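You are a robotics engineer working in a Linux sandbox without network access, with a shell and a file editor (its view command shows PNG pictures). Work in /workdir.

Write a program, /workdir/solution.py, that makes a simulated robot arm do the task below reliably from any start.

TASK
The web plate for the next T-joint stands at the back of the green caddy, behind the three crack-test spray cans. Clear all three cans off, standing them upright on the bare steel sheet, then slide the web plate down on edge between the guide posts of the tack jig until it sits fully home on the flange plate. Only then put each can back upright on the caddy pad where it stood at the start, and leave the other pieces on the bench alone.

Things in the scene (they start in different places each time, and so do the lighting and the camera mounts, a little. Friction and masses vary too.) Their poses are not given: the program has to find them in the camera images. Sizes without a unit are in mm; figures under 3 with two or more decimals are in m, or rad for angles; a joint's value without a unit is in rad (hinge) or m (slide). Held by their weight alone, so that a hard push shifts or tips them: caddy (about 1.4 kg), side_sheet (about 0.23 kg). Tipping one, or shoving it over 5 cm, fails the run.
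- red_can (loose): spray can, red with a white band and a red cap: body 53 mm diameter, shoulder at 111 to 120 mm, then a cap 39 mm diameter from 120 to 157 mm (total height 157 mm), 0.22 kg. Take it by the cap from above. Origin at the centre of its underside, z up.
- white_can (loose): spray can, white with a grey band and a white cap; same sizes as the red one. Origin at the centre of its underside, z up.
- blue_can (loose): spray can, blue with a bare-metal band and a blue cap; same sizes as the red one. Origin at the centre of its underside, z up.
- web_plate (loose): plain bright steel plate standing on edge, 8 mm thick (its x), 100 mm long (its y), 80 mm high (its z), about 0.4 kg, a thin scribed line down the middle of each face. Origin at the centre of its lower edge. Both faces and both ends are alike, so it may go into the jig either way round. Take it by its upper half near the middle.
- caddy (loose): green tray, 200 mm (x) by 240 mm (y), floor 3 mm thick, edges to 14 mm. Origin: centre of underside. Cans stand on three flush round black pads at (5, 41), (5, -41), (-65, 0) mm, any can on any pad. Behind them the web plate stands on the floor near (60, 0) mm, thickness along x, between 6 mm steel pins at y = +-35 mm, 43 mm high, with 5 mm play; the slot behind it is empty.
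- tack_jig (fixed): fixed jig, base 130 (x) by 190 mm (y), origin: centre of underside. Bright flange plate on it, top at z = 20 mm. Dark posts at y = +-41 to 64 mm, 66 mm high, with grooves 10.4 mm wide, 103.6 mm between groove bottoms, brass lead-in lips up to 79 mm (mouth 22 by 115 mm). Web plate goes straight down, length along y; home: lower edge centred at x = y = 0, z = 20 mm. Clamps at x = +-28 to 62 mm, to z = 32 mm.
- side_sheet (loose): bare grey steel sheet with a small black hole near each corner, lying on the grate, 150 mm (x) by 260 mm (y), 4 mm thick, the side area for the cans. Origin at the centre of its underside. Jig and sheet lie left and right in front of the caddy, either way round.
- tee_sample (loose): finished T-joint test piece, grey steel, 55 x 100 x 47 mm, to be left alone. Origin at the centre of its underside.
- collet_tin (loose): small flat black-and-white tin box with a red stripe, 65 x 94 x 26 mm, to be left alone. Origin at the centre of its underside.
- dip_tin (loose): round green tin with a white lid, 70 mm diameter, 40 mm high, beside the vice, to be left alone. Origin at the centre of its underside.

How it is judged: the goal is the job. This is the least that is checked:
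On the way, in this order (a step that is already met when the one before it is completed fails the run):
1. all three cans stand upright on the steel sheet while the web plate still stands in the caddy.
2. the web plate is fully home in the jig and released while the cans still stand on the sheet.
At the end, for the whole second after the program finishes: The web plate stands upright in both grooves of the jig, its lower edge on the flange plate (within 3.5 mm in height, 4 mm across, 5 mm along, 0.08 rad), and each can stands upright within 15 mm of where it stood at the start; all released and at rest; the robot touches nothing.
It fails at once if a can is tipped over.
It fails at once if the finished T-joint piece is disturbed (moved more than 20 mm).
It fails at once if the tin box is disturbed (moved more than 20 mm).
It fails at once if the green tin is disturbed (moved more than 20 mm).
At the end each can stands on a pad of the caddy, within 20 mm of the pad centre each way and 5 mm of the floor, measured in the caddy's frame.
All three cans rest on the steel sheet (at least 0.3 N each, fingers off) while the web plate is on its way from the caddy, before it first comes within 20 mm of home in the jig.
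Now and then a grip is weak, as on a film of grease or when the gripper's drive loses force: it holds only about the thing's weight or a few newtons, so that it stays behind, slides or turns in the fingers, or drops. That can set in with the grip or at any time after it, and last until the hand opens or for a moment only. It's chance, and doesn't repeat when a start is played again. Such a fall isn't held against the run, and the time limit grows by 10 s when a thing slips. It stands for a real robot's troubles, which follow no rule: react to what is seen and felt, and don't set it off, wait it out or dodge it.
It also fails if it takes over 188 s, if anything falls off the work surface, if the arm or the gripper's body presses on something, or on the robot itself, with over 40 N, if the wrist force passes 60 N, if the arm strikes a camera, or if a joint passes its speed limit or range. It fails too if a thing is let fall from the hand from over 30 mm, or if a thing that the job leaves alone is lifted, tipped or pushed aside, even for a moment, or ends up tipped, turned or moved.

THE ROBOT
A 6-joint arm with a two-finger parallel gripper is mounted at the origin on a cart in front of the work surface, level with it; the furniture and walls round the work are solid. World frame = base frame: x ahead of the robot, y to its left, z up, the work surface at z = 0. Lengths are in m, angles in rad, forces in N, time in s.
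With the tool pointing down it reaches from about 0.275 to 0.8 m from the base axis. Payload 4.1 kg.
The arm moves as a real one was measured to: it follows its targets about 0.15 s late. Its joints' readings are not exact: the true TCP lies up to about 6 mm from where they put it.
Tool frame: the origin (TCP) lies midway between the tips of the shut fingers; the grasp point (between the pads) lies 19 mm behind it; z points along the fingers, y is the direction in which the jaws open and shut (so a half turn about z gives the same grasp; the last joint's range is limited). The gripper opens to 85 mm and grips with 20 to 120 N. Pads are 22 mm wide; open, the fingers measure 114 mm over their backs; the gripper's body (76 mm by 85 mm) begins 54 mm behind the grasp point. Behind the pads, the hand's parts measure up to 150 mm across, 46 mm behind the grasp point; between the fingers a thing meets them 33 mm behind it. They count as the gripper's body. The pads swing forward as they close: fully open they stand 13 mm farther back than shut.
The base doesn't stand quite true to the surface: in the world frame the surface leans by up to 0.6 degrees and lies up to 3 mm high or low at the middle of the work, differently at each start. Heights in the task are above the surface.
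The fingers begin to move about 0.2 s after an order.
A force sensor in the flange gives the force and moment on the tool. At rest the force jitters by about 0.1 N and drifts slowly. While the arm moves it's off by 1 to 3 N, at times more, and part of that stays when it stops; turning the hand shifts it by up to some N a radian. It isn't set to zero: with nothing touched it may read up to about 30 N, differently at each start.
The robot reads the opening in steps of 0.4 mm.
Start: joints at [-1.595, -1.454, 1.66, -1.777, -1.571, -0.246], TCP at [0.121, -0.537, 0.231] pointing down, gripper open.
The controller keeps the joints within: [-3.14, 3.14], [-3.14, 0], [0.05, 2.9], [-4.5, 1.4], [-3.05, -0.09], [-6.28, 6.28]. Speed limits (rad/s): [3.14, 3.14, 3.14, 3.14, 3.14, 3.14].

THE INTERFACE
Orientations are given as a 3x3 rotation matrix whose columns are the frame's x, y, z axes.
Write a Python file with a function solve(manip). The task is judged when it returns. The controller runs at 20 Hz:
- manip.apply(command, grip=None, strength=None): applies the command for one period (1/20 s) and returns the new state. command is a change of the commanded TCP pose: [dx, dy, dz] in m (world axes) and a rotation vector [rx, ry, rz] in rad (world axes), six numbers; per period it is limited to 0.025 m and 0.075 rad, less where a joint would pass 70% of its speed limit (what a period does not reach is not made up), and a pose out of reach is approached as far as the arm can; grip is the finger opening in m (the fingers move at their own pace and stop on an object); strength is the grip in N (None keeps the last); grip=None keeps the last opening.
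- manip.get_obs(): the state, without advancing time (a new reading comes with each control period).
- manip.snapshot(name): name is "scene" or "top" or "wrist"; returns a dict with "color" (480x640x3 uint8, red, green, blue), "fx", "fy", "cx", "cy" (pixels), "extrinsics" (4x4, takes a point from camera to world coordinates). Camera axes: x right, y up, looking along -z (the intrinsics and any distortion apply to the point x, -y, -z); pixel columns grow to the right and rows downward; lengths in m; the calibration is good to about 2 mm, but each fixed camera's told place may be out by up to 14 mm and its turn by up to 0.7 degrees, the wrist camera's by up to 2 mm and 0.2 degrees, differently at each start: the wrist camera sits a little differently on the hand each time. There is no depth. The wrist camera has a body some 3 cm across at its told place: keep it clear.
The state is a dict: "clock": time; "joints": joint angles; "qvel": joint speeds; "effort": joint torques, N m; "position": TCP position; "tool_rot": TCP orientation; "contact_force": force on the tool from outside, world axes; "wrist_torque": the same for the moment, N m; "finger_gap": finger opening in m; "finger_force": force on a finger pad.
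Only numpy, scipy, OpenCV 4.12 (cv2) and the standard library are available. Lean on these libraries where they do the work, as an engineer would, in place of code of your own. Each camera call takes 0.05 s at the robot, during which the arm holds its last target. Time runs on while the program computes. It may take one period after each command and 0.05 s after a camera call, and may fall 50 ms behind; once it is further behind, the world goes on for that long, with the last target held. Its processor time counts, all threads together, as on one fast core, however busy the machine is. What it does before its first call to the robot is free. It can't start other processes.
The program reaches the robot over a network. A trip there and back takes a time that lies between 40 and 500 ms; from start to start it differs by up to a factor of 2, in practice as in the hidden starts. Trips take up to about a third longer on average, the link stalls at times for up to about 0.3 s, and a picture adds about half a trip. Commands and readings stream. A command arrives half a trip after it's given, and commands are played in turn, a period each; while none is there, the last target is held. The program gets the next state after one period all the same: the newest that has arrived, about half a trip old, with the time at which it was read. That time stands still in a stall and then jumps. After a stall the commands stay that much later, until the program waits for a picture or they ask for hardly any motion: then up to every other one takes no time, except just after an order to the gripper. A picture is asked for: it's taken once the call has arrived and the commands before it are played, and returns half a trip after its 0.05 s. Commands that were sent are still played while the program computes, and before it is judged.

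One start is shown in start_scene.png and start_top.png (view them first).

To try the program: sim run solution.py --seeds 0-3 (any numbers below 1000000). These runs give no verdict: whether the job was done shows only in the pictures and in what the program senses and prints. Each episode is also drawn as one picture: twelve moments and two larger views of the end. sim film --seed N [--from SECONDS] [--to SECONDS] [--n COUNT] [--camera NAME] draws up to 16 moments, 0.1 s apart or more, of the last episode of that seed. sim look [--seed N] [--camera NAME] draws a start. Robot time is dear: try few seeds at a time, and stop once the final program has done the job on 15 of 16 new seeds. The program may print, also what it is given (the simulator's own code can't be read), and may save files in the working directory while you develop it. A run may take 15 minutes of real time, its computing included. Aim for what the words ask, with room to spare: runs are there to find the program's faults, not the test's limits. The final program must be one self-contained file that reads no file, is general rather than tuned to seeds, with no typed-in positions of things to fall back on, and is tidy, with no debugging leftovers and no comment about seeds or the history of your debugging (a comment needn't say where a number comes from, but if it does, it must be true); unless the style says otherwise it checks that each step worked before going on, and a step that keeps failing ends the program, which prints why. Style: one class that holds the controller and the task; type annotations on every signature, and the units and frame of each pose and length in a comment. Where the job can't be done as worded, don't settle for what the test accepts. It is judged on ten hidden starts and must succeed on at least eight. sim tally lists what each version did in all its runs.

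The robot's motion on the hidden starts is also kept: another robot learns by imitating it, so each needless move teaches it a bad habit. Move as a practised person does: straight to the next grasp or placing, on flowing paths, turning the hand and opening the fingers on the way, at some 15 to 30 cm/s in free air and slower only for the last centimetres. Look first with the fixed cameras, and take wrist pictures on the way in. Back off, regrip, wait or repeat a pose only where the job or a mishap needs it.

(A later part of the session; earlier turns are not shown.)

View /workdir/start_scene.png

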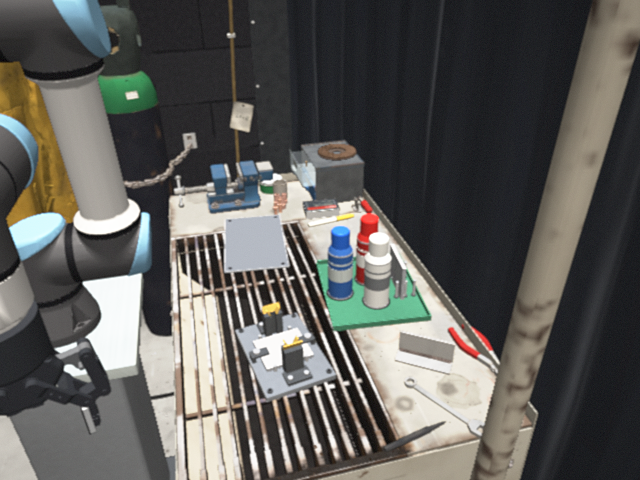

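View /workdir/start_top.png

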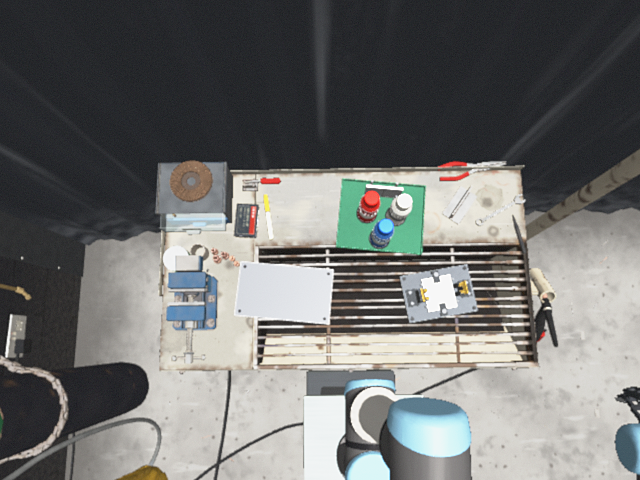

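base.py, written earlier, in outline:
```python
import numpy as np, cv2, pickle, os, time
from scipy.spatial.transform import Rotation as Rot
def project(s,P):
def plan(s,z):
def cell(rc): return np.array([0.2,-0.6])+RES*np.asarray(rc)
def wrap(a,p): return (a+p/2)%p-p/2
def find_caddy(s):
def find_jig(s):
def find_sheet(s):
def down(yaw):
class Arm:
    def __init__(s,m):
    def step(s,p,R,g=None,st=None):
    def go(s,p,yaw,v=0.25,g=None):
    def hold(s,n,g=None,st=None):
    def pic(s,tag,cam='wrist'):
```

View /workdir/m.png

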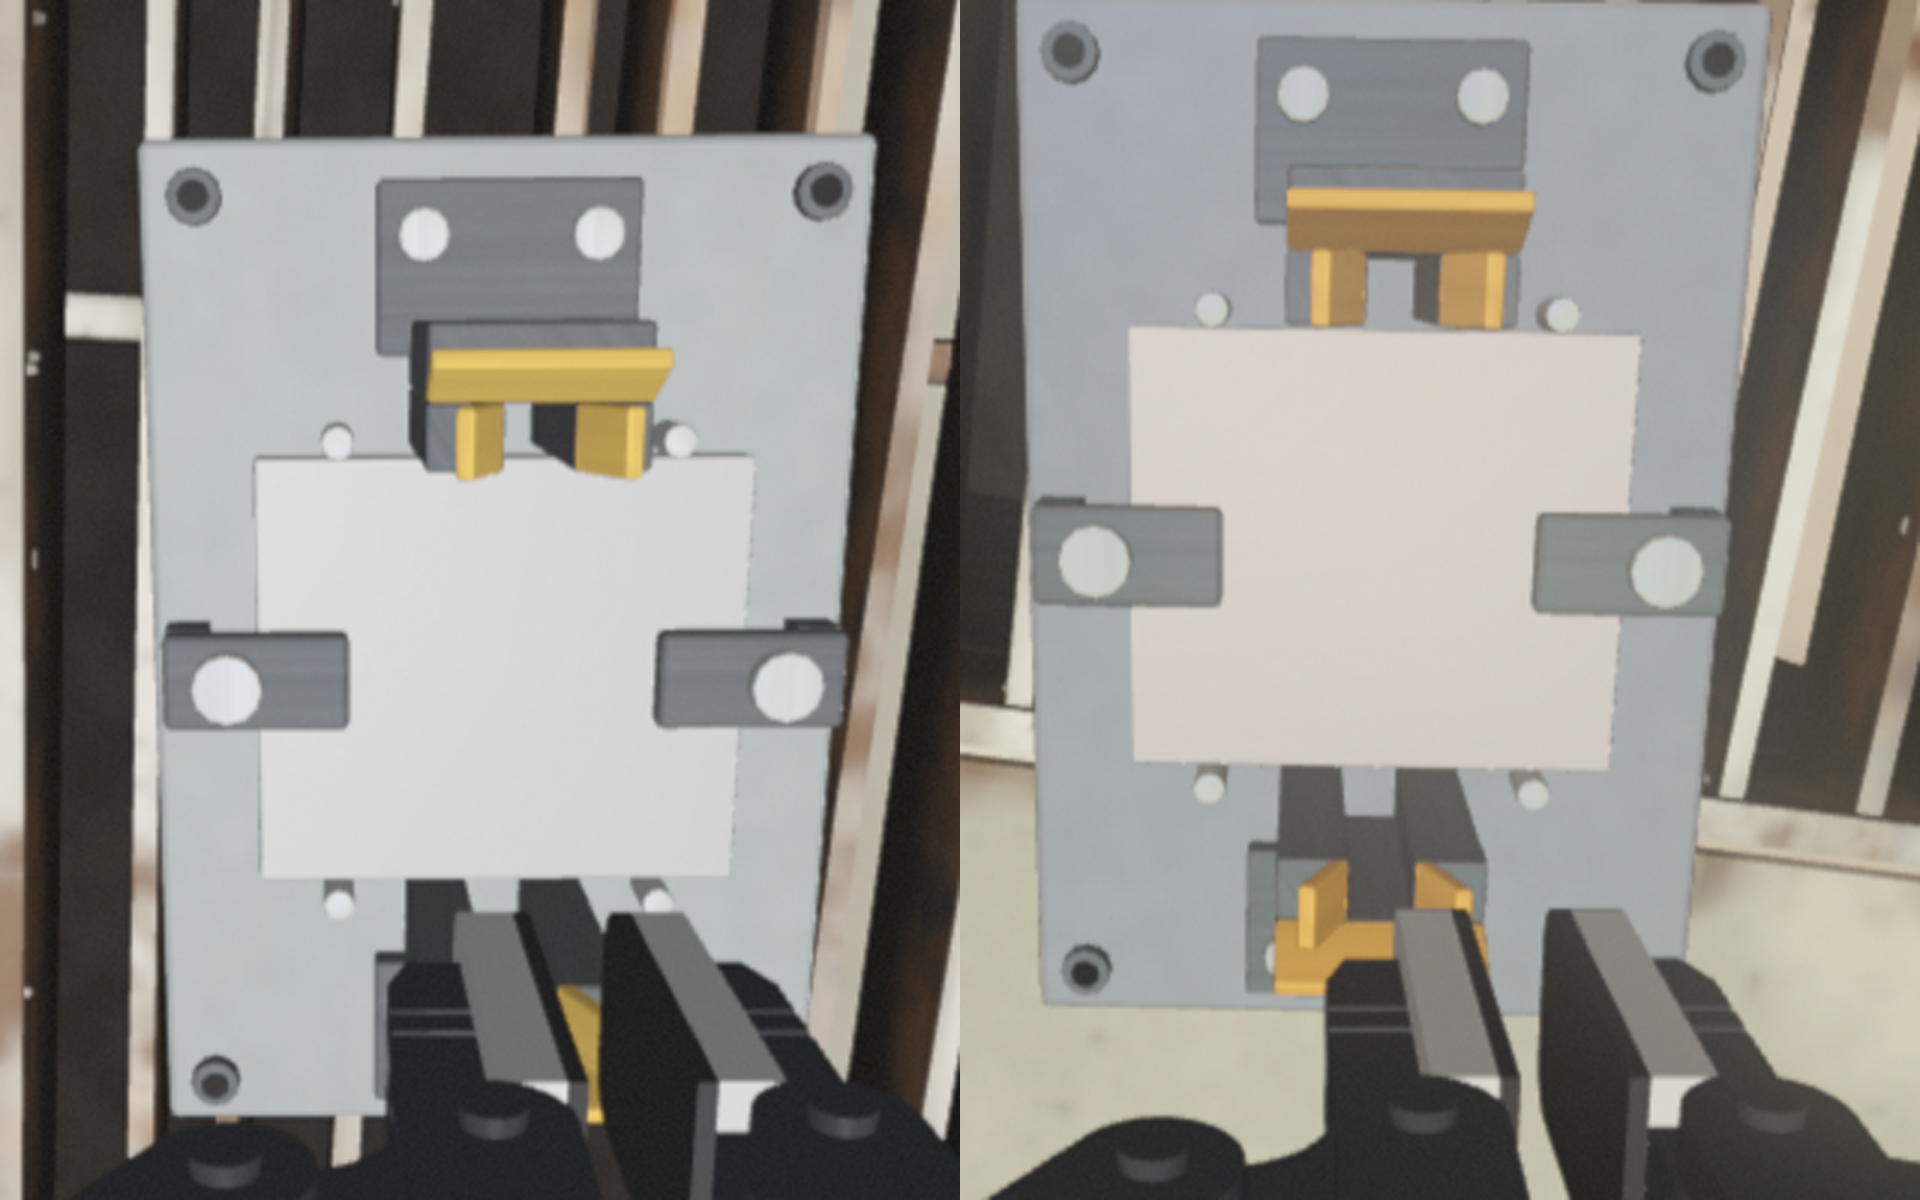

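```bash
cd /workdir; cat > vis.py <<'E'
from base import *
from scipy.optimize import least_squares
np.set_printoptions(precision=4,suppress=True,linewidth=160)
def seg(a,b,step=0.004,trim=0.0015):
    a,b=np.array(a,float),np.array(b,float); L=np.linalg.norm(b-a); t=(b-a)/L
    u=np.linspace(trim,L-trim,max(2,int(L/step)))
    return np.hstack([a+u[:,None]*t,np.tile(t,(len(u),1))])
def ring(x,y,z,r,n=12):
    a=np.arange(n)*2*np.pi/n
    return np.c_[x+r*np.cos(a),y+r*np.sin(a),np.full(n,z),-np.sin(a),np.cos(a),np.zeros(n)]
def pose(v):
    T=np.eye(4); T[:3,:3]=Rot.from_rotvec(v[3:6]).as_matrix(); T[:3,3]=v[:3]; return T
def place(T,P): return P@T[:3,:3].T+T[:3,3]
def measure(s,T,M,w):
    P=place(T,M[:,:3]); uv=project(s,P); t=project(s,place(T,M[:,:3]+1e-4*M[:,3:6]))-uv
    n=np.c_[t[:,1],-t[:,0]]/np.linalg.norm(t,axis=1)[:,None]
    k=np.arange(-w-1,w+1.01,.5); q=(uv[:,None]+k[None,:,None]*n[:,None]).astype('f4')
    pr=cv2.remap(cv2.GaussianBlur(s['color'].astype('f4'),(0,0),.6),q[...,0],q[...,1],cv2.INTER_LINEAR)
    g=np.linalg.norm(pr[:,2:]-pr[:,:-2],axis=2); k=k[1:-1]
    pk=(g[:,1:-1]>=g[:,2:])&(g[:,1:-1]>g[:,:-2])
    sc=pk*np.minimum(g[:,1:-1],30)*np.exp(-.5*(k[1:-1]/(.7*w))**2); i=sc.argmax(1)+1; r=np.arange(len(M))
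    a,b,c=g[r,i-1],g[r,i],g[r,i+1]; d=k[i]+.25*(a-c)/np.minimum(a-2*b+c,-1e-6)
    ok=(sc.max(1)>3)&(uv[:,0]>w+2)&(uv[:,0]<637-w)&(uv[:,1]>w+2)&(uv[:,1]<477-w)&~((uv[:,1]>298)&(uv[:,0]>335))&(uv[:,1]<370)
    return uv+d[:,None]*n,n,ok
E
cat > ba.py <<'E'
from vis import *
D=[{p[0]:p for p in pickle.load(open(f'd/p1_{k}.pkl','rb'))[0]} for k in (0,1)]
# image left = +x, image up = -y
A={'base':[(1,-1,140,143),(-1,-1,877,134),(1,1,172,1114)],'screw':[(1,-1,192,196),(-1,-1,826,189),(1,1,215,1083)],
 'flange':[(1,-1,255,459),(-1,-1,754,456),(1,1,262,877),(-1,1,730,875)],'cin':[(1,-1,349,632),(1,1,349,729),(-1,-1,657,631),(-1,1,655,727)],
 'bolt':[(1,0,226,690),(-1,0,788,687)],'fbolt':[(1,-1,424,234),(-1,-1,600,232)],'foot':[(1,-1,377,180),(-1,-1,643,177)],'lip':[(1,-1,431,350),(-1,-1,674,349)]}
B={'base':[(1,1,1043,1003),(-1,-1,1769,8)],'screw':[(1,-1,1068,50),(-1,-1,1718,59),(1,1,1085,972)],
 'flange':[(1,-1,1129,326),(-1,-1,1641,336),(1,1,1133,761),(-1,1,1609,770)],'cin':[(1,-1,1222,508),(1,1,1222,606),(-1,-1,1537,513),(-1,1,1533,612)],
 'bolt':[(1,0,1094,562),(-1,0,1667,571)],'fbolt':[(1,-1,1303,94),(-1,-1,1483,96)],'foot':[(1,-1,1257,37),(-1,-1,1530,41)],'lip':[(1,-1,1288,187),(-1,-1,1535,193),(1,1,1276,993)]}
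names=list(A)
def res(v):
    r=[]
    for k,(O,x0) in enumerate(((A,0),(B,960))):
        T=pose(v[6*k:6*k+6]); s=D[k]['j16'][1]
        for i,n in enumerate(names):
            for sx,sy,u,w in O[n]:
                r+=list(project(s,place(T,v[12+3*i:15+3*i]*[sx,sy,1]))-[(u-x0+.5)/3-.5+220,(w+.5)/3-.5])
        r+=list(v[6*k+3:6*k+5]*30)
    r+=[(v[12]-.065)*1e4,(v[13]-.095)*1e4,(v[20]-.02)*1e4]
    return np.array(r)
v=np.r_[.41,-.21,0,0,0,.03,.4,.25,0,0,0,.11,.065,.095,.012,.055,.085,.015,.045,.04,.02,.028,.009,.026,.05,0,.032,.014,.075,.02,.022,.085,.018,.017,.06,.079]
o=least_squares(res,v); print(o.x[:12].reshape(2,6),np.std(o.fun))
for i,n in enumerate(names): print(n,o.x[12+3*i:15+3*i]*1000)
E
python3 ba.py
```

```text
[[ 0.4014 -0.2074 -0.0034  0.0077  0.0102  0.0457]
 [ 0.4092  0.2381 -0.0038 -0.0067  0.0141  0.1003]] 0.21393475366639403
base [64.9968 95.0022 11.6031]
screw [55.6051 85.8375 16.039 ]
flange [45.1294 40.0636 20.    ]
cin [28.206   9.0265 24.7603]
bolt [  50.4753 6396.7661   31.4448]
fbolt [15.1183 78.6274 23.4294]
foot [23.069  87.9456 18.7748]
lip [17.0346 60.3524 78.1471]
```

```bash
cd /workdir; cat > ba2.py <<'E'
from vis import *
D=[{p[0]:p for p in pickle.load(open(f'd/p1_{k}.pkl','rb'))[0]} for k in (0,1)]
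names='bz sx sy sz sr fx fy cx cy cz kx kz kr px py pz pr ox oy oz ly lz'.split()
p0=np.array([12,56,86,16,2.8,45,40,28,9,25,50,31.5,6.3,15,79,23,4.2,23,88,19,60.3,78.5])
def lin(a,b,n):
    a,b=np.array(a,float),np.array(b,float);t=(b-a)/np.linalg.norm(b-a);return np.c_[np.linspace(a,b,n),np.tile(t,(n,1))]
def model(p):
    bz,sx,sy,sz,sr,fx,fy,cx,cy,cz,kx,kz,kr,px,py,pz,pr,ox,oy,oz,ly,lz=p; M=[]
    for i in (-1,1):
        M+=[lin((65*i,-90,bz),(65*i,-20,bz),15),lin((65*i,20,bz),(65*i,90,bz),15),lin((-60,95*i,bz),(60,95*i,bz),20),lin((cx*i,-7,cz),(cx*i,7,cz),6),ring(kx*i,0,kz,kr),ring(px*i,-py,pz,pr),lin((ox*i,-86,oz),(ox*i,-70,oz),5)]
        for j in (-1,1):
            M+=[ring(sx*i,sy*j,sz,sr,8),lin((fx*i,14*j,20),(fx*i,38*j,20),6),lin((34*i,fy*j,20),(44*i,fy*j,20),4),lin((30*i,cy*j,cz),(43*i,cy*j,cz),5)]
    M+=[lin((-20,-oy,oz),(20,-oy,oz),10),lin((-15,-ly,lz),(15,-ly,lz),10)]
    M=np.vstack(M); M[:,:3]/=1000; return M
V=[[0.4014,-0.2074,-0.0034,0.0077,0.0102,0.0457]]*2+[[0.4092,0.2381,-0.0038,-0.0067,0.0141,0.1003]]*2
S=[D[k][t][1] for k in (0,1) for t in ('j16','j11')]
v=np.r_[np.ravel(V),p0]
for w in (3,2,2):
    m=[measure(s,pose(v[6*i:6*i+6]),model(v[24:]),w) for i,s in enumerate(S)]
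    def res(v):
        M=model(v[24:]); return np.concatenate([(((project(s,place(pose(v[6*i:6*i+6]),M[:,:3]))-m[i][0])*m[i][1]).sum(1))[m[i][2]] for i,s in enumerate(S)]+[(v[24:]-p0)*.3])
    o=least_squares(res,v,loss='cauchy',f_scale=.4,x_scale='jac'); v=o.x
print(v[:24].reshape(4,6),np.median(abs(o.fun))); print(dict(zip(names,v[24:].round(2).tolist())))
E
python3 ba2.py
```

```text
[[ 0.4017 -0.2078 -0.0013  0.0084  0.0085  0.0452]
 [ 0.402  -0.2078 -0.0012  0.0082  0.0097  0.0451]
 [ 0.4094  0.2378 -0.0012 -0.0042  0.0175  0.0988]
 [ 0.4096  0.2381 -0.0012 -0.0038  0.0172  0.099 ]] 0.11908298634299047
{'bz': 10.61, 'sx': 55.04, 'sy': 85.08, 'sz': 16.94, 'sr': 2.72, 'fx': 44.65, 'fy': 39.68, 'cx': 27.78, 'cy': 9.26, 'cz': 24.21, 'kx': 50.03, 'kz': 31.65, 'kr': 6.22, 'px': 15.01, 'py': 78.06, 'pz': 23.25, 'pr': 4.22, 'ox': 23.19, 'oy': 87.65, 'oz': 18.13, 'ly': 59.95, 'lz': 75.83}
```

```bash
cd /workdir; cat > part_vision.py <<'E'
"""Clear three spray cans off a caddy, seat the web plate in the tack jig, put the cans back.

Units are m, rad, N and s unless a comment says mm. A "pose" is a 4x4 matrix that takes points
from a thing's own frame to the world (robot base) frame, unless a comment names another frame.
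An "outline" is an N x 6 array of points on a thing's edges, with the unit tangent at each point,
in the thing's own frame.
"""
from __future__ import annotations

from typing import Any, Callable, Iterator, NamedTuple, Sequence

import cv2
import numpy as np
from scipy.ndimage import gaussian_filter1d
from scipy.optimize import least_squares
from scipy.spatial.transform import Rotation

Array = np.ndarray
Picture = dict[str, Any]

# Sizes in m, each in its thing's own frame.
CAN_RADIUS, CAN_SHOULDER, CAP_RADIUS, CAN_HEIGHT = 0.0265, 0.111, 0.0195, 0.157
PLATE_HALF_THICKNESS, PLATE_HALF_LENGTH, PLATE_HEIGHT = 0.004, 0.050, 0.080
CADDY_HALF_X, CADDY_HALF_Y, CADDY_FLOOR, CADDY_RIM, CADDY_PINS = 0.100, 0.120, 0.003, 0.014, 0.043
CADDY_PADS = ((-0.065, 0.0), (0.005, 0.041), (0.005, -0.041))  # the front pad comes first
CADDY_SLOT_X = 0.060
JIG_HOME, JIG_POSTS, JIG_LIPS, JIG_LIP_SPAN = 0.020, 0.066, 0.079, 0.106
SHEET_TOP, SHEET_HOLE_X, SHEET_HOLE_Y = 0.004, 0.063, 0.118

# Plan views of the top picture: cell size, and world x, y of every cell within reach, in m.
CELL = 0.002
PLAN = np.stack(np.meshgrid(np.arange(0.2, 0.85, CELL), np.arange(-0.6, 0.6, CELL), indexing="ij"), -1)

UP = np.array([0.0, 0.0, 1.0])


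class Failure(Exception):
    """A step cannot be completed; the message says why."""


class Fit(NamedTuple):
    pose: Array  # the thing in the world frame
    support: float  # share of its visible outline that lies on an edge in the picture


# ---------------------------------------------------------------- geometry

def make_pose(position: Sequence[float] = (0, 0, 0), rotvec: Sequence[float] = (0, 0, 0)) -> Array:
    """Pose from a position in m and a rotation vector in rad."""
    pose = np.eye(4)
    pose[:3, :3] = Rotation.from_rotvec(rotvec).as_matrix()
    pose[:3, 3] = position
    return pose


def transform(pose: Array, points: Any) -> Array:
    """Points in m, taken from the pose's own frame to its parent frame."""
    return np.asarray(points) @ pose[:3, :3].T + pose[:3, 3]


def shifted(pose: Array, offset: Array) -> Array:
    """The pose moved by an offset in m along the world axes."""
    return make_pose(offset) @ pose


def yaw_of(pose: Array) -> float:
    return float(np.arctan2(pose[1, 0], pose[0, 0]))


def project(picture: Picture, points: Array) -> Array:
    """Pixel (column, row) of world points in m."""
    camera = picture["extrinsics"]
    local = (points - camera[:3, 3]) @ camera[:3, :3]
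    return local[..., :2] / local[..., 2:] * (-picture["fx"], picture["fy"]) + (picture["cx"], picture["cy"])


def box_corners(low: Sequence[float], high: Sequence[float]) -> Array:
    """The eight corners of a box, in the units and frame of its limits."""
    return np.stack(np.meshgrid(*zip(low, high)), -1).reshape(-1, 3)


# ---------------------------------------------------------------- outlines

def line(start: Sequence[float], end: Sequence[float], count: int) -> Array:
    """Outline of a straight edge; its ends are given in mm."""
    tangent = np.subtract(end, start) / np.linalg.norm(np.subtract(end, start))
    return np.hstack([np.linspace(start, end, count) / 1000, np.tile(tangent, (count, 1))])


def ring(centre: Sequence[float], radius: float, count: int) -> Array:
    """Outline of a level circle; centre and radius are given in mm."""
    angle = np.linspace(0, 2 * np.pi, count, endpoint=False)
    radial = np.column_stack([np.cos(angle), np.sin(angle), np.zeros(count)])
    return np.hstack([(centre + radius * radial) / 1000, np.cross(UP, radial)])


def jig_outline() -> Array:
    """Edges of the jig that show from above, in mm as measured in wrist pictures."""
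    parts = []
    for i in (-1, 1):
        parts += [line((-60, 95 * i, 10.6), (60, 95 * i, 10.6), 14),  # end of the base
                  line((27.8 * i, -7, 24.2), (27.8 * i, 7, 24.2), 5),  # nose of a clamp
                  ring((50 * i, 0, 31.6), 6.2, 12),  # bolt of a clamp
                  line((-20, 87.7 * i, 18.1), (20, 87.7 * i, 18.1), 7),  # foot of a post
                  line((-15, 60 * i, 77), (15, 60 * i, 77), 7)]  # brass end lip
        for j in (-1, 1):
            parts += [line((65 * i, 20 * j, 10.6), (65 * i, 90 * j, 10.6), 9),  # side of the base
                      ring((55 * i, 85 * j, 16.9), 2.7, 8),  # corner screw
                      line((44.7 * i, 14 * j, 20), (44.7 * i, 38 * j, 20), 5),  # flange plate
                      line((34 * i, 39.7 * j, 20), (43 * i, 39.7 * j, 20), 3),
                      line((30 * i, 9.3 * j, 24.2), (43 * i, 9.3 * j, 24.2), 4),  # side of a clamp
                      ring((15 * i, 78 * j, 23.3), 4.2, 8),  # bolt of a post's foot
                      line((23.2 * i, 70 * j, 18.1), (23.2 * i, 86 * j, 18.1), 4)]
    return np.vstack(parts)


def box_outline(half_x: float, half_y: float, height: float, eye: Array, creases: bool) -> Array:
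    """Silhouette of a box that stands on z = 0, seen from eye (all in m, in the box's frame).

    With creases, the edges between two visible faces are included.
    """
    limits = 1000 * np.array([[-half_x, half_x], [-half_y, half_y], [0, height]])
    faces_eye = np.column_stack([1000 * eye < limits[:, 0], 1000 * eye > limits[:, 1]])
    parts = []
    for along in range(3):
        a, b = (along + 1) % 3, (along + 2) % 3
        for i, j in np.ndindex(2, 2):
            seen = int(faces_eye[a, i]) + int(faces_eye[b, j])
            if seen == 1 or (seen == 2 and creases):
                ends = np.zeros((2, 3))
                ends[:, along], ends[:, a], ends[:, b] = limits[along] + (2, -2), limits[a, i], limits[b, j]
                parts.append(line(ends[0], ends[1], max(5, int(np.ptp(limits[along]) / 5))))
    return np.vstack(parts)


def can_outline(eye: Array) -> Array:
    """Rim of the cap, and the shoulder where the cap does not hide it from eye (m, can's frame)."""
    shoulder = ring((0, 0, 1000 * CAN_SHOULDER), 1000 * CAN_RADIUS, 36)
    sight = eye - shoulder[:, :3]
    at_cap = shoulder[:, :3] + sight * (CAN_HEIGHT - CAN_SHOULDER) / sight[:, 2:]
    far_side = np.sum(sight[:, :2] * shoulder[:, :2], axis=1) < 0
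    hidden = far_side & (np.linalg.norm(at_cap[:, :2], axis=1) < CAP_RADIUS + 0.004)
    hidden |= far_side & (np.abs(np.cross(sight, shoulder[:, :3])[:, 2]) < CAP_RADIUS * np.linalg.norm(sight[:, :2], axis=1)) \
        & (np.sum(at_cap[:, :2] * shoulder[:, :2], axis=1) < CAP_RADIUS * CAN_RADIUS)
    return np.vstack([ring((0, 0, 1000 * CAN_HEIGHT - 1), 1000 * CAP_RADIUS - 0.4, 48), shoulder[~hidden]])


def can_hull(pose: Array) -> Array:
    """World points in m whose convex hull holds the can."""
    rims = ((0, CAN_RADIUS), (CAN_SHOULDER, CAN_RADIUS), (CAN_HEIGHT, CAP_RADIUS))
    return transform(pose, np.vstack([ring((0, 0, 1000 * z), 1000 * r, 16)[:, :3] for z, r in rims]))


def plate_hull(pose: Array) -> Array:
    """World corners of the web plate, in m."""
    return transform(pose, box_corners((-PLATE_HALF_THICKNESS, -PLATE_HALF_LENGTH, 0),
                                       (PLATE_HALF_THICKNESS, PLATE_HALF_LENGTH, PLATE_HEIGHT)))


def hand_hulls(tool: Array, gap: float) -> list[Array]:
    """World corners in m of boxes round the pads and the linkages, for a finger gap in m."""
    hulls = []
    for side in (-1, 1):
        hulls += [box_corners((-0.012, side * gap / 2, -0.045), (0.012, side * (gap / 2 + 0.009), 0.001)),
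                  box_corners((-0.014, side * gap / 2, -0.060), (0.014, side * (gap / 2 + 0.018), -0.025)),
                  box_corners((-0.020, 0, -0.090), (0.020, side * 0.075, -0.052))]
    return [transform(tool, hull) for hull in hulls]


# ---------------------------------------------------------------- top picture: rough poses

def plan_view(picture: Picture, height: float) -> Array:
    """The picture resampled on PLAN, in the level plane at a world height in m."""
    pixels = project(picture, np.dstack([PLAN, np.full(PLAN.shape[:2], height)])).astype(np.float32)
    return cv2.remap(picture["color"], pixels, None, cv2.INTER_LINEAR)


def spot_caddy(picture: Picture) -> Array:
    """Pose of the largest green patch, which must have the caddy's size."""
    green = cv2.inRange(cv2.cvtColor(plan_view(picture, CADDY_RIM), cv2.COLOR_RGB2HSV), (55, 60, 35), (92, 255, 255))
    contours = cv2.findContours(green, cv2.RETR_EXTERNAL, cv2.CHAIN_APPROX_NONE)[0]
    if contours:
        columns, rows = max(contours, key=cv2.contourArea)[:, 0].T
        centre, size, degrees = cv2.minAreaRect(PLAN[rows, columns].astype(np.float32))
        if np.allclose(sorted(size), (2 * CADDY_HALF_X, 2 * CADDY_HALF_Y), atol=0.025):
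            return make_pose((*centre, 0), UP * np.radians((degrees + 45) % 90 - 45))
    raise Failure("the caddy is not in the top picture")


def spot_jig(picture: Picture) -> Array:
    """Pose of the best pair of brass patches that lie as far apart as the jig's lips."""
    brass = cv2.inRange(cv2.cvtColor(plan_view(picture, JIG_LIPS), cv2.COLOR_RGB2HSV), (14, 95, 100), (33, 255, 255))
    _, _, stats, centres = cv2.connectedComponentsWithStats(cv2.morphologyEx(brass, cv2.MORPH_CLOSE, np.ones((5, 5))))
    patches = [(area, PLAN[0, 0] + CELL * centre[::-1])
               for area, centre in zip(stats[1:, cv2.CC_STAT_AREA], centres[1:]) if area >= 15]
    pairs = [(min(area_a, area_b), (a + b) / 2, b - a) for area_a, a in patches for area_b, b in patches
             if b[1] - a[1] > abs(b[0] - a[0]) and abs(np.linalg.norm(b - a) - JIG_LIP_SPAN) < 0.015]
    if not pairs:
        raise Failure("the jig is not in the top picture")
    _, centre, span = max(pairs, key=lambda pair: pair[0])
    return make_pose((*centre, 0), UP * np.arctan2(-span[0], span[1]))


def spot_sheet(picture: Picture) -> Array:
    """Pose of the best match for four dark holes round a plain area."""
    grey = cv2.cvtColor(plan_view(picture, SHEET_TOP), cv2.COLOR_RGB2GRAY)
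    holes = cv2.dilate(np.minimum(cv2.morphologyEx(grey, cv2.MORPH_BLACKHAT, np.ones((7, 7))), 50), None)
    texture = cv2.blur(cv2.morphologyEx(grey, cv2.MORPH_GRADIENT, np.ones((3, 3))).astype(np.float32), (45, 45))
    best_score, best = 0.0, None
    for yaw in np.radians(np.arange(-45, 45.1, 1.5)):
        turn = make_pose(rotvec=UP * yaw)[:2, :2]

        def at(image: Array, x: float, y: float) -> Array:
            return np.roll(image, -np.rint(turn @ (x, y) / CELL).astype(int), (0, 1))

        score = (np.min([at(holes, i * SHEET_HOLE_X, j * SHEET_HOLE_Y) for i in (-1, 1) for j in (-1, 1)], axis=0)
                 - 3 * np.max([at(texture, 0, y) for y in (-0.06, 0, 0.06)], axis=0))
        if score.max() > best_score:
            cells = PLAN[score > score.max() - 0.5]
            near = np.linalg.norm(cells - PLAN.reshape(-1, 2)[score.argmax()], axis=1) < 0.01
            best_score, best = score.max(), make_pose((*cells[near].mean(axis=0), 0), UP * yaw)
    if best is None:
        raise Failure("the steel sheet is not in the top picture")
    return best


# ---------------------------------------------------------------- wrist pictures: exact poses

def eye_in(picture: Picture, pose: Array) -> Array:
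    """The camera's place in the frame of a pose, in m."""
    return transform(np.linalg.inv(pose), picture["extrinsics"][:3, 3])


def clear_view(picture: Picture, hulls: Sequence[Array]) -> Array:
    """Mask of the pixels that are away from the border and not covered by any hull (world, m)."""
    covered = np.zeros(picture["color"].shape[:2], np.uint8)
    covered[[0, -1], :] = covered[:, [0, -1]] = 1
    for hull in hulls:
        cv2.fillConvexPoly(covered, cv2.convexHull(np.rint(project(picture, hull)).astype(np.int32)), 1)
    return cv2.dilate(covered, np.ones((9, 9))) == 0


def pixel_at(image: Array, pixels: Array) -> Array:
    """Values of an image at the nearest pixels; the border stands in for what lies beyond it."""
    columns, rows = np.moveaxis(np.rint(pixels).astype(int), -1, 0)
    return image[rows.clip(0, image.shape[0] - 1), columns.clip(0, image.shape[1] - 1)]


def draw_outline(picture: Picture, outline: Array, pose: Array) -> tuple[Array, Array]:
    """Pixels of an outline at a pose, and the unit normals there."""
    pixels = project(picture, transform(pose, outline[:, :3]))
    tangents = project(picture, transform(pose, outline[:, :3] + 1e-4 * outline[:, 3:])) - pixels
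    return pixels, tangents[:, ::-1] * (1, -1) / np.linalg.norm(tangents, axis=1, keepdims=True)


def grid(step: float, reach: Sequence[float]) -> Array:
    """Offsets in m, a step apart, out to a reach along each of x, y and z."""
    axes = [step * np.arange(-round(r / step), round(r / step) + 1) for r in reach]
    return np.stack(np.meshgrid(*axes), -1).reshape(-1, 3)


def search(picture: Picture, clear: Array, outline: Array, guesses: Sequence[Array], offsets: Array) -> Array:
    """The pose, among the guesses moved by offsets (m, own frame), that best meets the picture's edges."""
    smooth = cv2.GaussianBlur(picture["color"].astype(np.float32), (0, 0), 1.0)
    dx, dy = cv2.Sobel(smooth, -1, 1, 0, scale=1 / 8), cv2.Sobel(smooth, -1, 0, 1, scale=1 / 8)
    xx, xy, yy = (cv2.transform(product, np.ones((1, 3))) for product in (dx * dx, dx * dy, dy * dy))
    # Direction is coded by the doubled angle, so that either polarity counts and weak edges count less.
    field = np.dstack([xx - yy, 2 * xy]) * (clear / (xx + yy + 12.0))[..., None]
    field = cv2.GaussianBlur(field.astype(np.float32), (0, 0), 1.5)
    best_score, best = -np.inf, guesses[0]
    for guess in guesses:
        _, normals = draw_outline(picture, outline, guess)
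        wanted = np.column_stack([normals[:, 0] ** 2 - normals[:, 1] ** 2, 2 * normals.prod(axis=1)])
        pixels = project(picture, transform(guess, outline[:, :3]) + (offsets @ guess[:3, :3].T)[:, None])
        scores = np.einsum("opk,pk->o", cv2.remap(field, pixels.astype(np.float32), None, cv2.INTER_LINEAR), wanted)
        if scores.max() > best_score:
            best_score, best = scores.max(), guess @ make_pose(offsets[scores.argmax()])
    return best


def refine(picture: Picture, clear: Array, outline: Array, guess: Array, slack: Sequence[float]) -> Fit:
    """Fit a pose to the nearest edges in the picture.

    slack is how far the guess may be out along (m) and about (rad) its own x, y and z.
    """
    smooth = cv2.GaussianBlur(picture["color"].astype(np.float32), (0, 0), 0.7)
    change, support = np.zeros(6), 0.0

    def moved(amount: Array) -> Array:
        return guess @ make_pose(amount[:3] * slack[:3], amount[3:] * slack[3:])

    for reach in (6, 3, 2):  # pixels
        pixels, normals = draw_outline(picture, outline, moved(change))
        steps = np.arange(-reach - 1, reach + 1.1, 0.5)
        across = (pixels[:, None] + steps[:, None] * normals[:, None]).astype(np.float32)
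        colours = cv2.remap(smooth, across, None, cv2.INTER_LINEAR)
        slope = np.linalg.norm(colours[:, 2:] - colours[:, :-2], axis=2)
        before, here, after, steps = slope[:, :-2], slope[:, 1:-1], slope[:, 2:], steps[2:-2]
        merit = ((here > before) & (here >= after) & (here > 3)) * np.minimum(here, 30) * np.exp(-(steps / reach) ** 2)
        peak = np.arange(len(outline)), merit.argmax(axis=1)
        bend = np.minimum(before[peak] - 2 * here[peak] + after[peak], -1e-6)
        edges = pixels + (steps[peak[1]] + 0.25 * (before[peak] - after[peak]) / bend)[:, None] * normals
        visible = pixel_at(clear, pixels)
        found = visible & (merit[peak] > 0)
        if found.sum() < 20:
            return Fit(guess, 0.0)

        def misfit(amount: Array) -> Array:
            gaps = project(picture, transform(moved(amount), outline[found, :3])) - edges[found]
            return np.sum(gaps * normals[found], axis=1)

        for _ in range(2):
            weights = 1 / np.sqrt(1 + (misfit(change) / (0.4 * reach)) ** 2)
            change = least_squares(lambda amount: np.append(weights * misfit(amount), 2 * amount), change, method="lm").x
        support = np.sum(np.abs(misfit(change)) < 1.5) / visible.sum()
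    return Fit(moved(change), float(support))


def turned(pose: Array, axis: Array, limit: float, count: int) -> list[Array]:
    """The pose turned about one of its own axes, by angles spread over +-limit rad."""
    return [pose @ make_pose(rotvec=axis * angle) for angle in np.linspace(-limit, limit, count)]


def fit_caddy(picture: Picture, hulls: Sequence[Array], guess: Array) -> Fit:
    """The caddy's pose, from the border of its green."""
    red, green, blue = cv2.split(picture["color"].astype(np.float32))
    greenness = np.clip(600 * (green - np.maximum(red, blue)) / (green + 20) - 20, 0, 100)
    picture = {**picture, "color": cv2.merge([greenness] * 3)}
    pose = guess
    for reach, step in ((0.040, 0.002), (0.003, 0.001)):
        outline = box_outline(CADDY_HALF_X, CADDY_HALF_Y, CADDY_RIM, eye_in(picture, pose), creases=False)
        cans = [can_hull(pose @ make_pose((*pad, CADDY_FLOOR))) for pad in CADDY_PADS]
        clear = clear_view(picture, [*hulls, *cans])
        pose = search(picture, clear, outline, turned(pose, UP, 0.02, 3), grid(step, (reach, reach, 0)))
        pose, support = refine(picture, clear, outline, pose, (0.01, 0.01, 0.01, 0.01, 0.01, 0.05))
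    return Fit(pose, support)


def fit_can(picture: Picture, hulls: Sequence[Array], guess: Array, reach: float) -> Fit:
    """The pose of an upright can within a reach in m of the guess, on the same surface."""
    clear = clear_view(picture, hulls)
    pose = search(picture, clear, can_outline(eye_in(picture, guess)), [guess], grid(0.001, (reach, reach, 0)))
    return refine(picture, clear, can_outline(eye_in(picture, pose)), pose, (0.005, 0.005, 1e-4, 1e-4, 1e-4, 1e-4))


def plate_outline(picture: Picture, pose: Array) -> Array:
    return box_outline(PLATE_HALF_THICKNESS, PLATE_HALF_LENGTH, PLATE_HEIGHT, eye_in(picture, pose), creases=True)


def fit_standing_plate(picture: Picture, hulls: Sequence[Array], guess: Array) -> Fit:
    """The pose of the web plate standing near the guess."""
    clear = clear_view(picture, hulls)
    pose = search(picture, clear, plate_outline(picture, guess), turned(guess, UP, 0.08, 9), grid(0.001, (0.006, 0.014, 0)))
    return refine(picture, clear, plate_outline(picture, pose), pose, (0.004, 0.004, 0.002, 0.004, 0.01, 0.03))


def fit_jig(picture: Picture, hulls: Sequence[Array], guess: Array) -> Fit:
    """The jig's pose."""
    clear, outline = clear_view(picture, hulls), jig_outline()
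    pose = search(picture, clear, outline, turned(guess, UP, 0.06, 5), grid(0.0015, (0.021, 0.021, 0)))
    pose = search(picture, clear, outline, turned(pose, UP, 0.015, 3), grid(0.0015, (0.003, 0.003, 0.009)))
    return refine(picture, clear, outline, pose, (0.01, 0.01, 0.01, 0.02, 0.02, 0.05))
E
cat > dbg.py <<'E'
from part_vision import *
import pickle,time
np.set_printoptions(precision=4,suppress=True,linewidth=170)
def v6(T): return np.r_[T[:3,3]*1000,np.degrees(Rotation.from_matrix(T[:3,:3]).as_rotvec())].round(2)
def toolof(o):
    T=np.eye(4);T[:3,:3]=o['tool_rot'];T[:3,3]=o['position'];return T
def canvas(s,hulls):
    im=s['color'][...,::-1].copy(); m=~clear_view(s,hulls); im[m]=im[m]*.7+np.array([70,0,70]); return im
def dots(im,s,outline,T,c=(0,255,255)):
    for p in project(s,transform(T,outline[:,:3])): cv2.circle(im,tuple(np.rint(p*8).astype(int).tolist()),8,c,-1,cv2.LINE_AA,3)
def sheet(ims,n=3,f='m.png'):
    ims=list(ims)
    while len(ims)%n: ims.append(ims[0]*0)
    cv2.imwrite(f,np.vstack([np.hstack(ims[i:i+n]) for i in range(0,len(ims),n)]))
E
cat > t1.py <<'E'
from dbg import *
ims=[]
for k in (0,1):
    D={p[0]:p for p in pickle.load(open(f'd/p1_{k}.pkl','rb'))[0]}
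    t=D['top'][1]; c0=spot_caddy(t); j0=spot_jig(t); print(v6(c0),v6(j0),v6(spot_sheet(t)))
    for tag in ('c30_now','c30','c20','p20'):
        s,o=D[tag][1:3]; H=hand_hulls(toolof(o),o['finger_gap']); t0=time.time()
        c=fit_caddy(s,H,c0); print(tag,v6(c.pose),c.support,time.time()-t0)
        im=canvas(s,H); dots(im,s,box_outline(.1,.12,.014,eye_in(s,c.pose),False),c.pose)
        cans=[]
        for p in CADDY_PADS:
            t0=time.time();f=fit_can(s,H,c.pose@make_pose((*p,.003)),.008); cans.append(f.pose); print('   can',v6(f.pose)[:3],v6(np.linalg.inv(c.pose)@f.pose)[:2],round(f.support,2),round(time.time()-t0,3)); dots(im,s,can_outline(eye_in(s,f.pose)),f.pose,(0,255,0))
        f=fit_standing_plate(s,H+[can_hull(x) for x in cans],c.pose@make_pose((.06,0,.003))); print('   plate',v6(f.pose),f.support); dots(im,s,plate_outline(s,f.pose),f.pose,(0,0,255))
        if tag in('c30','c20'): ims.append(im)
    for tag in ('j16','j11'):
        s,o=D[tag][1:3]; H=hand_hulls(toolof(o),o['finger_gap']); t0=time.time()
        f=fit_jig(s,H,shifted(j0,c.pose[:3,3]-c0[:3,3])); print(tag,v6(f.pose),f.support,time.time()-t0)
    im=canvas(s,H); dots(im,s,jig_outline(),f.pose,(0,0,255)); ims.append(im)
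sheet(ims)
E
python3 t1.py
```

View /workdir/m.png

```text
[645.81 -35.85   0.     0.     0.   -10.67] [ 411.88 -208.67    0.      0.      0.      2.76] [407.47 233.33   0.     0.     0.     3.  ]
c30_now [636.59 -34.29  -2.7    0.4    0.44 -10.72] 0.9929577464788732 0.17108798027038574
   can [573.54 -21.57   0.83] [-64.34   0.79] 0.81 0.037
   can [649.55   6.25   0.52] [ 5.17 42.26] 0.84 0.039
   can [635.87 -75.67  -0.01] [  6.97 -40.78] 0.88 0.039
   plate [698.1  -41.78  -0.16   0.3   -0.22 -10.71] 0.8780487804878049
c30 [636.62 -34.44  -2.55   0.47   0.57 -10.69] 0.9925925925925926 0.16192317008972168
   can [573.27 -21.51   1.15] [-64.69   0.98] 0.81 0.039
   can [649.4    6.32   0.71] [ 4.96 42.44] 0.77 0.038
   can [635.2  -74.48   0.1 ] [  6.   -39.59] 0.78 0.038
   plate [698.08 -41.88  -0.24   0.34  -0.15 -10.65] 0.8699186991869918
c20 [637.43 -32.61  -3.13   0.11   0.03 -10.69] 0.8837209302325582 0.14806151390075684
   can [574.95 -22.08  -0.08] [-63.35  -1.23] 0.94 0.039
   can [647.85   1.03  -0.06] [ 4. 35.] 0.0 0.033
   can [635.77 -76.81  -0.21] [  6.57 -43.73] 0.94 0.037
   plate [698.43 -42.06  -0.27   0.1    0.02 -10.82] 0.851063829787234
p20 [637.11 -33.56  -4.08   0.22  -0.09 -10.7 ] 0.7840909090909091 0.11598968505859375
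   can [574.4  -20.7   -1.15] [-64.   1.] 0.0 0.019
   can [653.8    0.92  -0.91] [10. 37.] 0.0 0.017
   can [635.65 -74.7   -1.22] [  6.21 -40.69] 0.83 0.03
   plate [696.7  -39.88  -0.53   0.3    0.77 -10.66] 0.8861788617886179
j16 [ 401.73 -207.81   -1.31    0.46    0.44    2.58] 0.9943820224719101 0.10125088691711426
j11 [ 402.06 -207.85   -1.14    0.46    0.47    2.55] 1.0 0.10358643531799316
[625.21  81.52   0.     0.     0.     8.94] [402.69 256.63   0.     0.     0.     6.37] [ 404. -220.    0.    0.    0.    9.]
c30_now [635.11  60.3   -5.85  -0.12   0.52   8.48] 1.0 0.11807656288146973
   can [571.42  49.59  -2.25] [-64.6   -1.21] 0.97 0.029
   can [635.8  100.13  -2.97] [ 6.53 39.28] 0.97 0.03
   can [648.48  20.23  -2.86] [  7.29 -41.61] 0.86 0.031
   plate [694.95  68.3   -4.05  -0.13   0.8    8.3 ] 0.9803921568627451
c30 [635.17  60.24  -5.82  -0.06   0.52   8.5 ] 1.0 0.11090493202209473
   can [571.44  49.71  -2.23] [-64.62  -1.  ] 0.96 0.027
   can [635.86 100.29  -2.89] [ 6.57 39.5 ] 0.97 0.025
   can [648.69  20.26  -2.87] [  7.44 -41.54] 0.78 0.024
   plate [695.27  68.36  -3.86  -0.07   0.61   8.45] 0.9607843137254902
c20 [635.86  59.64  -6.14  -0.04   0.01   8.56] 0.9726027397260274 0.10711550712585449
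   can [573.35  50.32  -3.13] [-63.2    0.08] 0.94 0.024
   can [637.68 100.41  -3.17] [ 7.87 40.04] 0.98 0.024
   can [649.32  20.91  -3.13] [  7.55 -40.3 ] 0.87 0.024
   plate [697.43  68.67  -3.51   0.    -0.4    8.28] 0.9344262295081968
p20 [636.22  59.01  -5.68  -0.16  -0.02   8.49] 0.8125 0.11179208755493164
   can [571.63  51.4   -2.7 ] [-65.   2.] 0.0 0.016
   can [637.73 101.46  -2.8 ] [ 7.76 41.75] 0.95 0.024
   can [649.07  21.56  -2.57] [  7.19 -38.95] 0.93 0.026
   plate [694.56  69.46  -3.2   -0.21   1.03   8.5 ] 0.9901960784313726
j16 [409.5  237.8   -1.2   -0.33   0.72   5.66] 1.0 0.10770463943481445
j11 [409.67 238.09  -1.15  -0.35   0.82   5.68] 0.9928571428571429 0.10698294639587402
```

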